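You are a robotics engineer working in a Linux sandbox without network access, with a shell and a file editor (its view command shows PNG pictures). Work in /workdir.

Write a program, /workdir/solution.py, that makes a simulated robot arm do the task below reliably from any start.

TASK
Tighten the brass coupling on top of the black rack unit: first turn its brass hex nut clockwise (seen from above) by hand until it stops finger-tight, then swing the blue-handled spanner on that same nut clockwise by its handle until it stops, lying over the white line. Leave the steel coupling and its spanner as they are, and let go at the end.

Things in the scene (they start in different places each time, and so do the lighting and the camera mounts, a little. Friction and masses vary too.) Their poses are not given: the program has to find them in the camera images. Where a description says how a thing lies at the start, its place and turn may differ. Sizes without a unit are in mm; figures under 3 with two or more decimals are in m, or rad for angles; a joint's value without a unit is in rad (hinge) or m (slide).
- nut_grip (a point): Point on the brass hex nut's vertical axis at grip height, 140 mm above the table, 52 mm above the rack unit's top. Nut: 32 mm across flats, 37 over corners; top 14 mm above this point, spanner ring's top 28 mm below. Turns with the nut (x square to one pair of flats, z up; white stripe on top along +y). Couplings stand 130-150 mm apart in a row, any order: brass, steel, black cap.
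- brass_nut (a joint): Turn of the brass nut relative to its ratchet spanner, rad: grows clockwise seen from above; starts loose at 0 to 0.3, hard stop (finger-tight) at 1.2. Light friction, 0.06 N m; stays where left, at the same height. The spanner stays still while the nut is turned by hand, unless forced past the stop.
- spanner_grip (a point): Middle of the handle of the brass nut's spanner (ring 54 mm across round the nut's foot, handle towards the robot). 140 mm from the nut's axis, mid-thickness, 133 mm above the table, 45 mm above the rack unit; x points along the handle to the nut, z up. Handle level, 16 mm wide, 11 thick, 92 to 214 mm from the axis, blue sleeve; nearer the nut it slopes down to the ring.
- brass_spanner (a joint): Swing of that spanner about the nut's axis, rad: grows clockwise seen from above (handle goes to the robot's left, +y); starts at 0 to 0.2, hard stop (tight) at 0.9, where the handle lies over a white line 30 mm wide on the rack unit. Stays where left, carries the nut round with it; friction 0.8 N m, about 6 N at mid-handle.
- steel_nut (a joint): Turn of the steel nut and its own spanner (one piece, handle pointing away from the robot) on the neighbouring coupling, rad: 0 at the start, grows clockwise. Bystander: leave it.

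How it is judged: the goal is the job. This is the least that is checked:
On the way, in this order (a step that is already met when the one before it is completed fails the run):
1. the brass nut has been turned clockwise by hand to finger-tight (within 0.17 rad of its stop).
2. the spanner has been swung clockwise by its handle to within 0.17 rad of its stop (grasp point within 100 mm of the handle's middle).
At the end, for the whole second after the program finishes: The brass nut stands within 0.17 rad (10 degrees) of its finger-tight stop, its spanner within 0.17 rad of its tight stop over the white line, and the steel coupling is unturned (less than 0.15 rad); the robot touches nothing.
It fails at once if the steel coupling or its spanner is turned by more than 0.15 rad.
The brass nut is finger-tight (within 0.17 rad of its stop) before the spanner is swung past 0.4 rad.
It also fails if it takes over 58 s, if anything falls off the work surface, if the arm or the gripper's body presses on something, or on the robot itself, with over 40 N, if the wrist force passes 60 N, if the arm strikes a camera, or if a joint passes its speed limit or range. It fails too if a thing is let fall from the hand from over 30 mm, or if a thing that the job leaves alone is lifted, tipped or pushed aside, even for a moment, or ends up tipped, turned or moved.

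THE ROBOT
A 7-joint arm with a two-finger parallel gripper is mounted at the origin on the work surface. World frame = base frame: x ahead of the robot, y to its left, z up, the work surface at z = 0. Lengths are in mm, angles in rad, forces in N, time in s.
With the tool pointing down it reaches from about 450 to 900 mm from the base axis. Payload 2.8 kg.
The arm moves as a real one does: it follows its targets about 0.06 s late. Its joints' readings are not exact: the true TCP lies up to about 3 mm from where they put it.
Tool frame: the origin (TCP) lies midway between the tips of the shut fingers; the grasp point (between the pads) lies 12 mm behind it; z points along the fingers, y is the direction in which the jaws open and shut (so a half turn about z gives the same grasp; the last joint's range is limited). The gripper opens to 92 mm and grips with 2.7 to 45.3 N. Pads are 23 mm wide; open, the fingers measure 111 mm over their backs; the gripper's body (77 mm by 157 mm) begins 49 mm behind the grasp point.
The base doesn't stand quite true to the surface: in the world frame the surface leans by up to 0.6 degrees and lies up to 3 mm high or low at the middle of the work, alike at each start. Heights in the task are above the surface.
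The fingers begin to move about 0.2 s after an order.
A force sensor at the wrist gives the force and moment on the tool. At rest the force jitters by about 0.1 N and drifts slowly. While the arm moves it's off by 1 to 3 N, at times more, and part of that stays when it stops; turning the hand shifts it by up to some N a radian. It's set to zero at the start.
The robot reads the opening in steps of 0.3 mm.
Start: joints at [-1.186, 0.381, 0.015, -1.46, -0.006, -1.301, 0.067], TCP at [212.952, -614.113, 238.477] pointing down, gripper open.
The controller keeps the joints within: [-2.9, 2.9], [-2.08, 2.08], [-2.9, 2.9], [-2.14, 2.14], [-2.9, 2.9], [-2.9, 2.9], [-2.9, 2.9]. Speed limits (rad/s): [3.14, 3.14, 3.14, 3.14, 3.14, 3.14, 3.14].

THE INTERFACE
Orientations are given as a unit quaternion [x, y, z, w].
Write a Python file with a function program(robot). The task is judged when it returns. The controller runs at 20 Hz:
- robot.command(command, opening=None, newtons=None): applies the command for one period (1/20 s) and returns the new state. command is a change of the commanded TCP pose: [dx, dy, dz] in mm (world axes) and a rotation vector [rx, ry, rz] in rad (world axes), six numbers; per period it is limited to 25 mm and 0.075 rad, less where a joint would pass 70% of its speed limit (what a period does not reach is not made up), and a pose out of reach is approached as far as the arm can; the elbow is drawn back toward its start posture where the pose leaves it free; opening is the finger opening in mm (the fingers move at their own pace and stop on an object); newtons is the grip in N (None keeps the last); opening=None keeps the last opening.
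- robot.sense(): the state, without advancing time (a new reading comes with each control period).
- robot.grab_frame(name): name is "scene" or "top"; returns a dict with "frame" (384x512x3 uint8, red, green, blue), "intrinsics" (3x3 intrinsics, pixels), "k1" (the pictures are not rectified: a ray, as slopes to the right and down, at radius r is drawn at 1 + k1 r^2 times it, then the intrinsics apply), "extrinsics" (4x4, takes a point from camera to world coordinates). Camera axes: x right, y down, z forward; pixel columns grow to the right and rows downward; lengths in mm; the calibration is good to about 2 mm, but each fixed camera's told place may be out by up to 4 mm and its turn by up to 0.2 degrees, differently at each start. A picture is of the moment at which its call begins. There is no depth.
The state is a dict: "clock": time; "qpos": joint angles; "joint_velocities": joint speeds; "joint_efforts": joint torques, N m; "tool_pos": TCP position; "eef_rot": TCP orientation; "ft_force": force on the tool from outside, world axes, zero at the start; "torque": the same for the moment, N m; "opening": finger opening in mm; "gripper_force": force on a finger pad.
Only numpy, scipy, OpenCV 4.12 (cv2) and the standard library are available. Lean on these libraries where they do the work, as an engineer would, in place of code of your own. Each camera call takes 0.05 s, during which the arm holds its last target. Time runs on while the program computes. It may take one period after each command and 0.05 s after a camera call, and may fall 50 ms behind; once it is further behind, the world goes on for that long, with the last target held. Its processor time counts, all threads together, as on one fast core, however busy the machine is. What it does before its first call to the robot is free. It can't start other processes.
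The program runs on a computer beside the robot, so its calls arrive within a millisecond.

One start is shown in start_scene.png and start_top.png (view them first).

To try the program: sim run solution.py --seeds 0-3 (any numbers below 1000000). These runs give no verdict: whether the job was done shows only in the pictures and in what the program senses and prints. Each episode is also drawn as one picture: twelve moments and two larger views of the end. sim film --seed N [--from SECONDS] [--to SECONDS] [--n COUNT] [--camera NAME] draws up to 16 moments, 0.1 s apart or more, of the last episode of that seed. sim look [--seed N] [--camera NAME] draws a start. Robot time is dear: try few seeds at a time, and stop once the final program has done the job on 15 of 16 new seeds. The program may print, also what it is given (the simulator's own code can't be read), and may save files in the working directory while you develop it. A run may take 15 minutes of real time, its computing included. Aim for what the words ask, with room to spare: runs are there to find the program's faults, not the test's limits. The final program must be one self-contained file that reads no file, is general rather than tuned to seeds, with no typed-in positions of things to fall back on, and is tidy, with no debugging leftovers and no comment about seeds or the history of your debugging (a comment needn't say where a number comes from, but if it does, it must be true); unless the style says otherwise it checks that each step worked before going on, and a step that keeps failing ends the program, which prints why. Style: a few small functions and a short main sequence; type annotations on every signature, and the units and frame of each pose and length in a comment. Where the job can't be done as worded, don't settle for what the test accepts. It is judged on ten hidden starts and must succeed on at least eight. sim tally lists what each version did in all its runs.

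View /workdir/start_scene.png

View /workdir/start_top.png

```bash
cd /workdir; ls -la; sim --help; sim run --help; sim look --help; sim film --help; python3 -V; nproc
```

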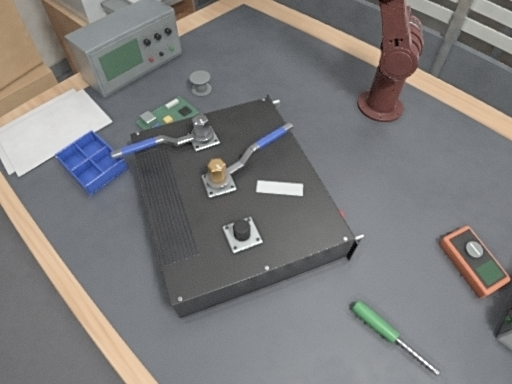

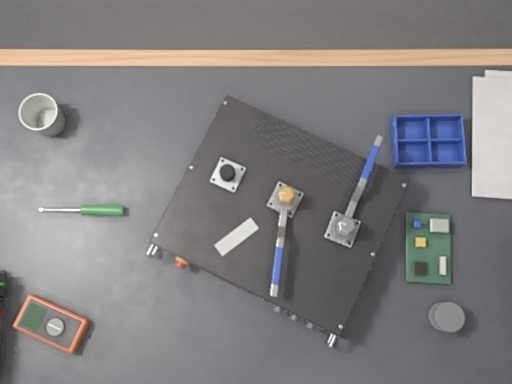

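```text
total 504
drwxr-xr-x  3 agent agent   4096 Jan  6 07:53 .
drwxr-xr-x 23 root  root    4096 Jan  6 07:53 ..
drwxr-xr-x  2 agent agent   4096 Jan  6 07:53 pics
-rw-r--r--  1 agent agent 273492 Jan  1  1970 start_scene.png
-rw-r--r--  1 agent agent 228756 Jan  1  1970 start_top.png
usage: sim [-h] {run,look,film,tally} ...

positional arguments:
  {run,look,film,tally}

options:
  -h, --help            show this help message and exit
usage: sim run [-h] [--seeds SEEDS] [--film] program

positional arguments:
  program

options:
  -h, --help     show this help message and exit
  --seeds SEEDS
  --film
usage: sim look [-h] [--seed SEED] [--camera CAMERA]

options:
  -h, --help       show this help message and exit
  --seed SEED
  --camera CAMERA
usage: sim film [-h] [--seed SEED] [--from START] [--to STOP] [--n N]
                [--camera CAMERA]

options:
  -h, --help       show this help message and exit
  --seed SEED
  --from START
  --to STOP
  --n N
  --camera CAMERA
Python 3.13.15
4
```

```bash
cd /workdir; mkdir -p data; cat > grab.py <<'E'
import numpy as np, pickle, os
def program(robot):
    d={n:robot.grab_frame(n) for n in ("scene","top")}
    d['state']=robot.sense()
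    k=len(os.listdir('data'))
    pickle.dump(d,open(f'data/{k}.pkl','wb'))
    if k==0:
        np.set_printoptions(precision=4,suppress=True)
        print(d['state'])
        for n in ("scene","top"): print({a:b for a,b in d[n].items() if a!='frame'})
E
sim run grab.py --seeds 0-3; ls data pics; sim look --seed 5; sim look --seed 5 --camera top; sim tally
```

```text
seed 0: ran (1.4 s)
  peaks (forces smoothed over 0.04 s; joint_speed as a share of its limit): {'wrist_N': 0.09, 'joint_speed': 0.0}
  printed:
    {'clock': 0.1, 'qpos': array([-1.1838,  0.3809,  0.0177, -1.4625, -0.0031, -1.3   ,  0.0682]), 'joint_velocities': array([ 0.0032,  0.0003, -0.0001,  0.0033, -0.0036, -0.0009, -0.0011]), 'joint_efforts': array([ -0.1207, -24.9664,  -1.1053,   9.7643,  -0.5526,  -0.002 ,
             0.0131]), 'tool_pos': array([ 215.855 , -612.2709,  237.0665]), 'eef_rot': array([ 0.8154, -0.5789,  0.0002, -0.002 ]), 'ft_force': array([-0.0084, -0.1377,  0.0622]), 'torque': array([-0.008 , -0.0032,  0.0086]), 'gripper_force': 0.0, 'opening': 91.728}
    {'intrinsics': array([[347.7069,   0.    , 253.1783],
           [  0.    , 347.7069, 188.2435],
           [  0.    ,   0.    ,   1.    ]]), 'k1': -0.10794581757364333, 'extrinsics': array([[ -0.7215,   0.5586,  -0.4092, 848.7664],
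           [  0.6924,   0.5892,  -0.4164, 287.062 ],
           [  0.0085,  -0.5837,  -0.8119, 723.6668],
           [  0.    ,   0.    ,   0.    ,   1.    ]])}
    {'intrinsics': array([[551.3615,   0.    , 247.2908],
           [  0.    , 551.3615, 198.9324],
           [  0.    ,   0.    ,   1.    ]]), 'k1': 0.03292016680150521, 'extrinsics': array([[  -0.0059,   -0.9804,    0.1968,  342.3417],
           [  -1.    ,    0.0066,    0.0033,  -30.5149],
           [  -0.0046,   -0.1968,   -0.9804, 1269.2883],
           [   0.    ,    0.    ,    0.    ,    1.    ]])}
seed 1: ran (1.4 s)
  peaks (forces smoothed over 0.04 s; joint_speed as a share of its limit): {'wrist_N': 0.09, 'joint_speed': 0.0}
seed 2: ran (1.4 s)
  peaks (forces smoothed over 0.04 s; joint_speed as a share of its limit): {'wrist_N': 0.09, 'joint_speed': 0.0}
seed 3: ran (1.4 s)
  peaks (forces smoothed over 0.04 s; joint_speed as a share of its limit): {'wrist_N': 0.09, 'joint_speed': 0.0}
4 run
data:
0.pkl
1.pkl
2.pkl
3.pkl

pics:
picture: /workdir/pics/look_1.png
picture: /workdir/pics/look_2.png
version 1, grab.py: 4 runs, on seeds 0-3; peak wrist force 0 N, highest fall 0 mm, largest shift of a thing to be left alone 0 mm
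The program as it stands hasn't run.
```

```bash
cd /workdir; cat > v.py <<'E'
import pickle,cv2,numpy as np
rows=[]
for k in range(4):
    d=pickle.load(open(f'data/{k}.pkl','rb'))
    rows.append(np.hstack([d[n]['frame'][...,::-1] for n in('scene','top')]))
    for n in('scene','top'): print(d[n]['extrinsics'][:3,3],d[n]['k1'],d[n]['intrinsics'][0,0])
cv2.imwrite('a.png',np.vstack(rows))
E
python3 v.py; python3 -c "
import cv2;print(cv2.imread('/workdir/pics/look_1.png').shape)"
```

View /workdir/a.png

View /workdir/pics/look_1.png

```text
[848.76639661 287.06201642 723.66684503] -0.10794581757364333 347.70692337953636
[ 342.34170165  -30.51494073 1269.2882876 ] 0.03292016680150521 551.3615339504312
[850.80228998 265.29777895 687.07352896] -0.10794581757364333 347.70692337953636
[ 327.24242664  -20.8423332  1291.9536077 ] 0.03292016680150521 551.3615339504312
[868.75159536 291.68556676 711.50724418] -0.10794581757364333 347.70692337953636
[ 336.90925958   -2.95069803 1295.17157584] 0.03292016680150521 551.3615339504312
[867.32148307 275.78625519 712.53142688] -0.10794581757364333 347.70692337953636
[ 350.16787141  -19.88176271 1296.43461742] 0.03292016680150521 551.3615339504312
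(384, 512, 3)
```

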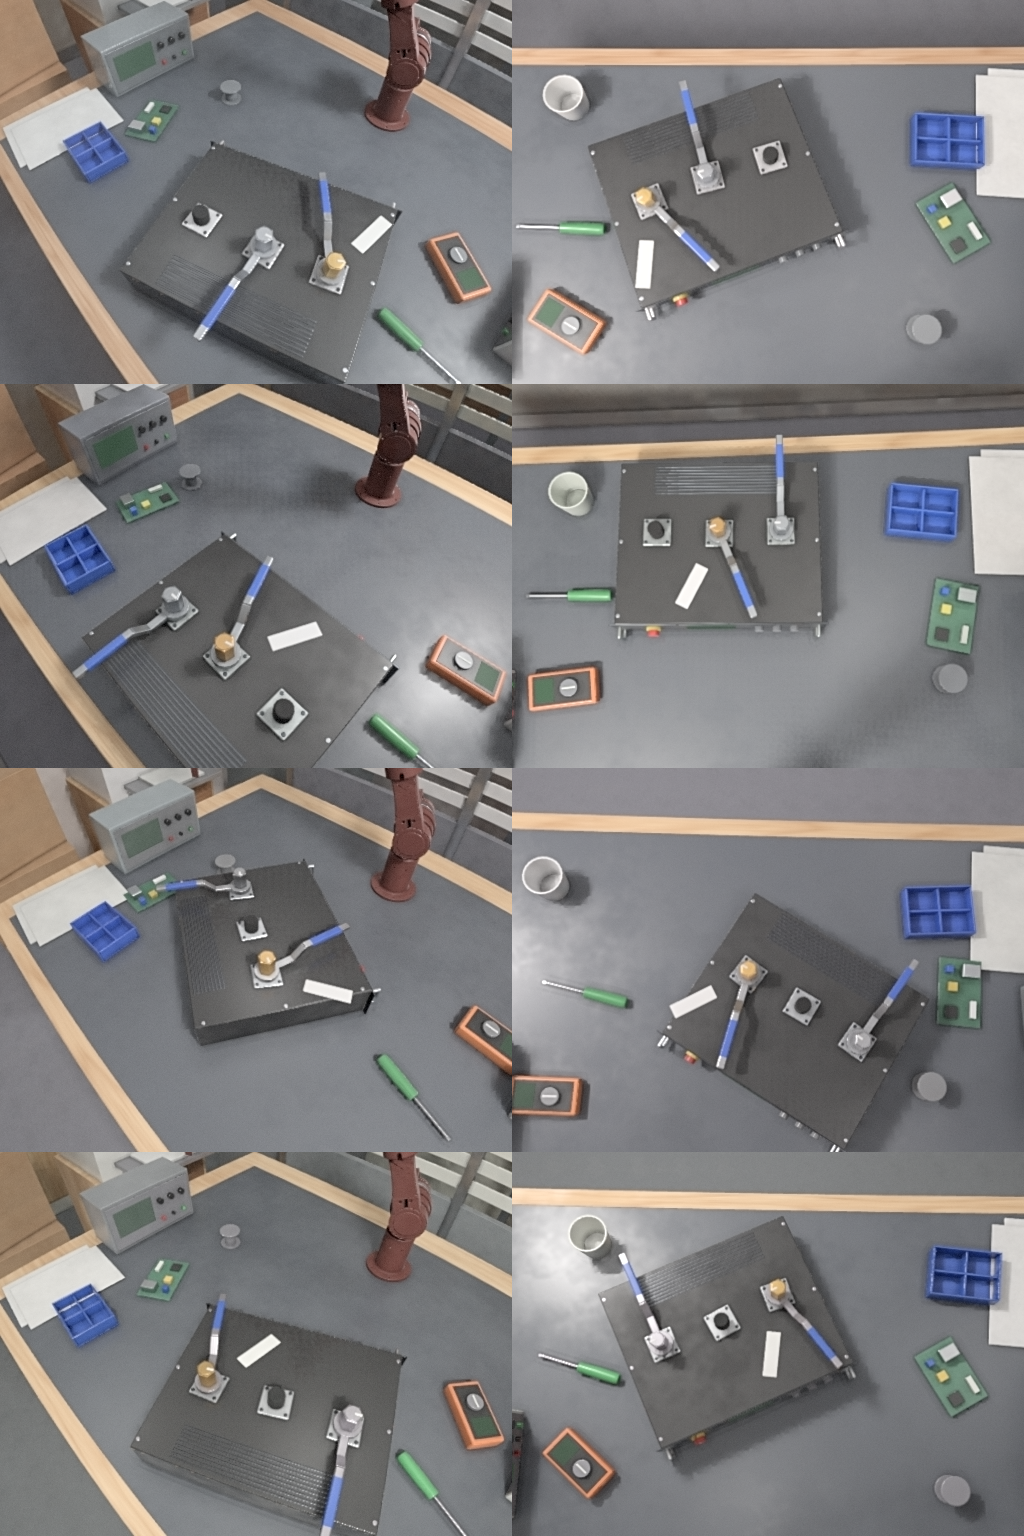

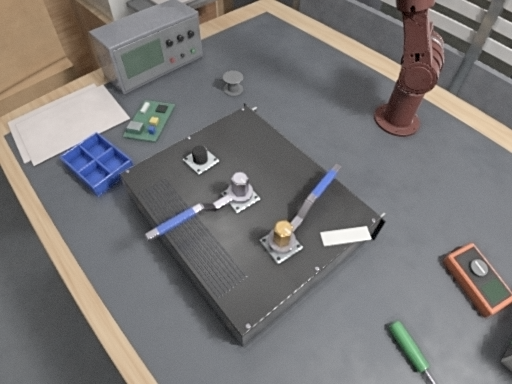

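```bash
cd /workdir; cat > v2.py <<'E'
import pickle,cv2,numpy as np
def proj(c,P):
    T=c['extrinsics'];p=(P-T[:3,3])@T[:3,:3];s=p[...,:2]/p[...,2:]
    s=s*(1+c['k1']*(s**2).sum(-1,keepdims=True));K=c['intrinsics']
    return s*[K[0,0],K[1,1]]+K[:2,2]
def back(c,uv,z):
    K=c['intrinsics'];d=(np.array(uv)-K[:2,2])/K[0,0];s=d.copy()
    for i in range(10): s=d/(1+c['k1']*(s@s))
    T=c['extrinsics'];r=T[:3,:3]@[*s,1];return T[:3,3]+r*(z-T[2,3])/r[2]
def ortho(c,ctr,z,half,res):
    g=np.arange(-half,half,res)+res/2
    Y,X=np.meshgrid(ctr[1]-g,ctr[0]-g)
    uv=proj(c,np.stack([X,Y,0*X+z],-1)).astype('f4')
    return cv2.remap(c['frame'],uv[...,0],uv[...,1],cv2.INTER_CUBIC)[...,::-1]
if __name__=='__main__':
  px=[(133,196),(205,141),(236,201),(267,136)]
  rows=[]
  for k in range(4):
    d=pickle.load(open(f'data/{k}.pkl','rb'))
    c=back(d['top'],px[k],154);print(c)
    rows.append(np.hstack([ortho(d[n],c,154,60,1/3) for n in('scene','top')]+[ortho(d[n],c-[90,0,0],138,180,1) for n in('scene','top')]))
  cv2.imwrite('a.png',np.vstack(rows))
E
python3 v2.py
```

View /workdir/a.png

```text
[573.99917865 209.17672442 154.        ]
[696.79459919  71.60828457 154.        ]
[564.20445926  -1.05853992 154.        ]
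[685.42364568 -38.60507536 154.        ]
```

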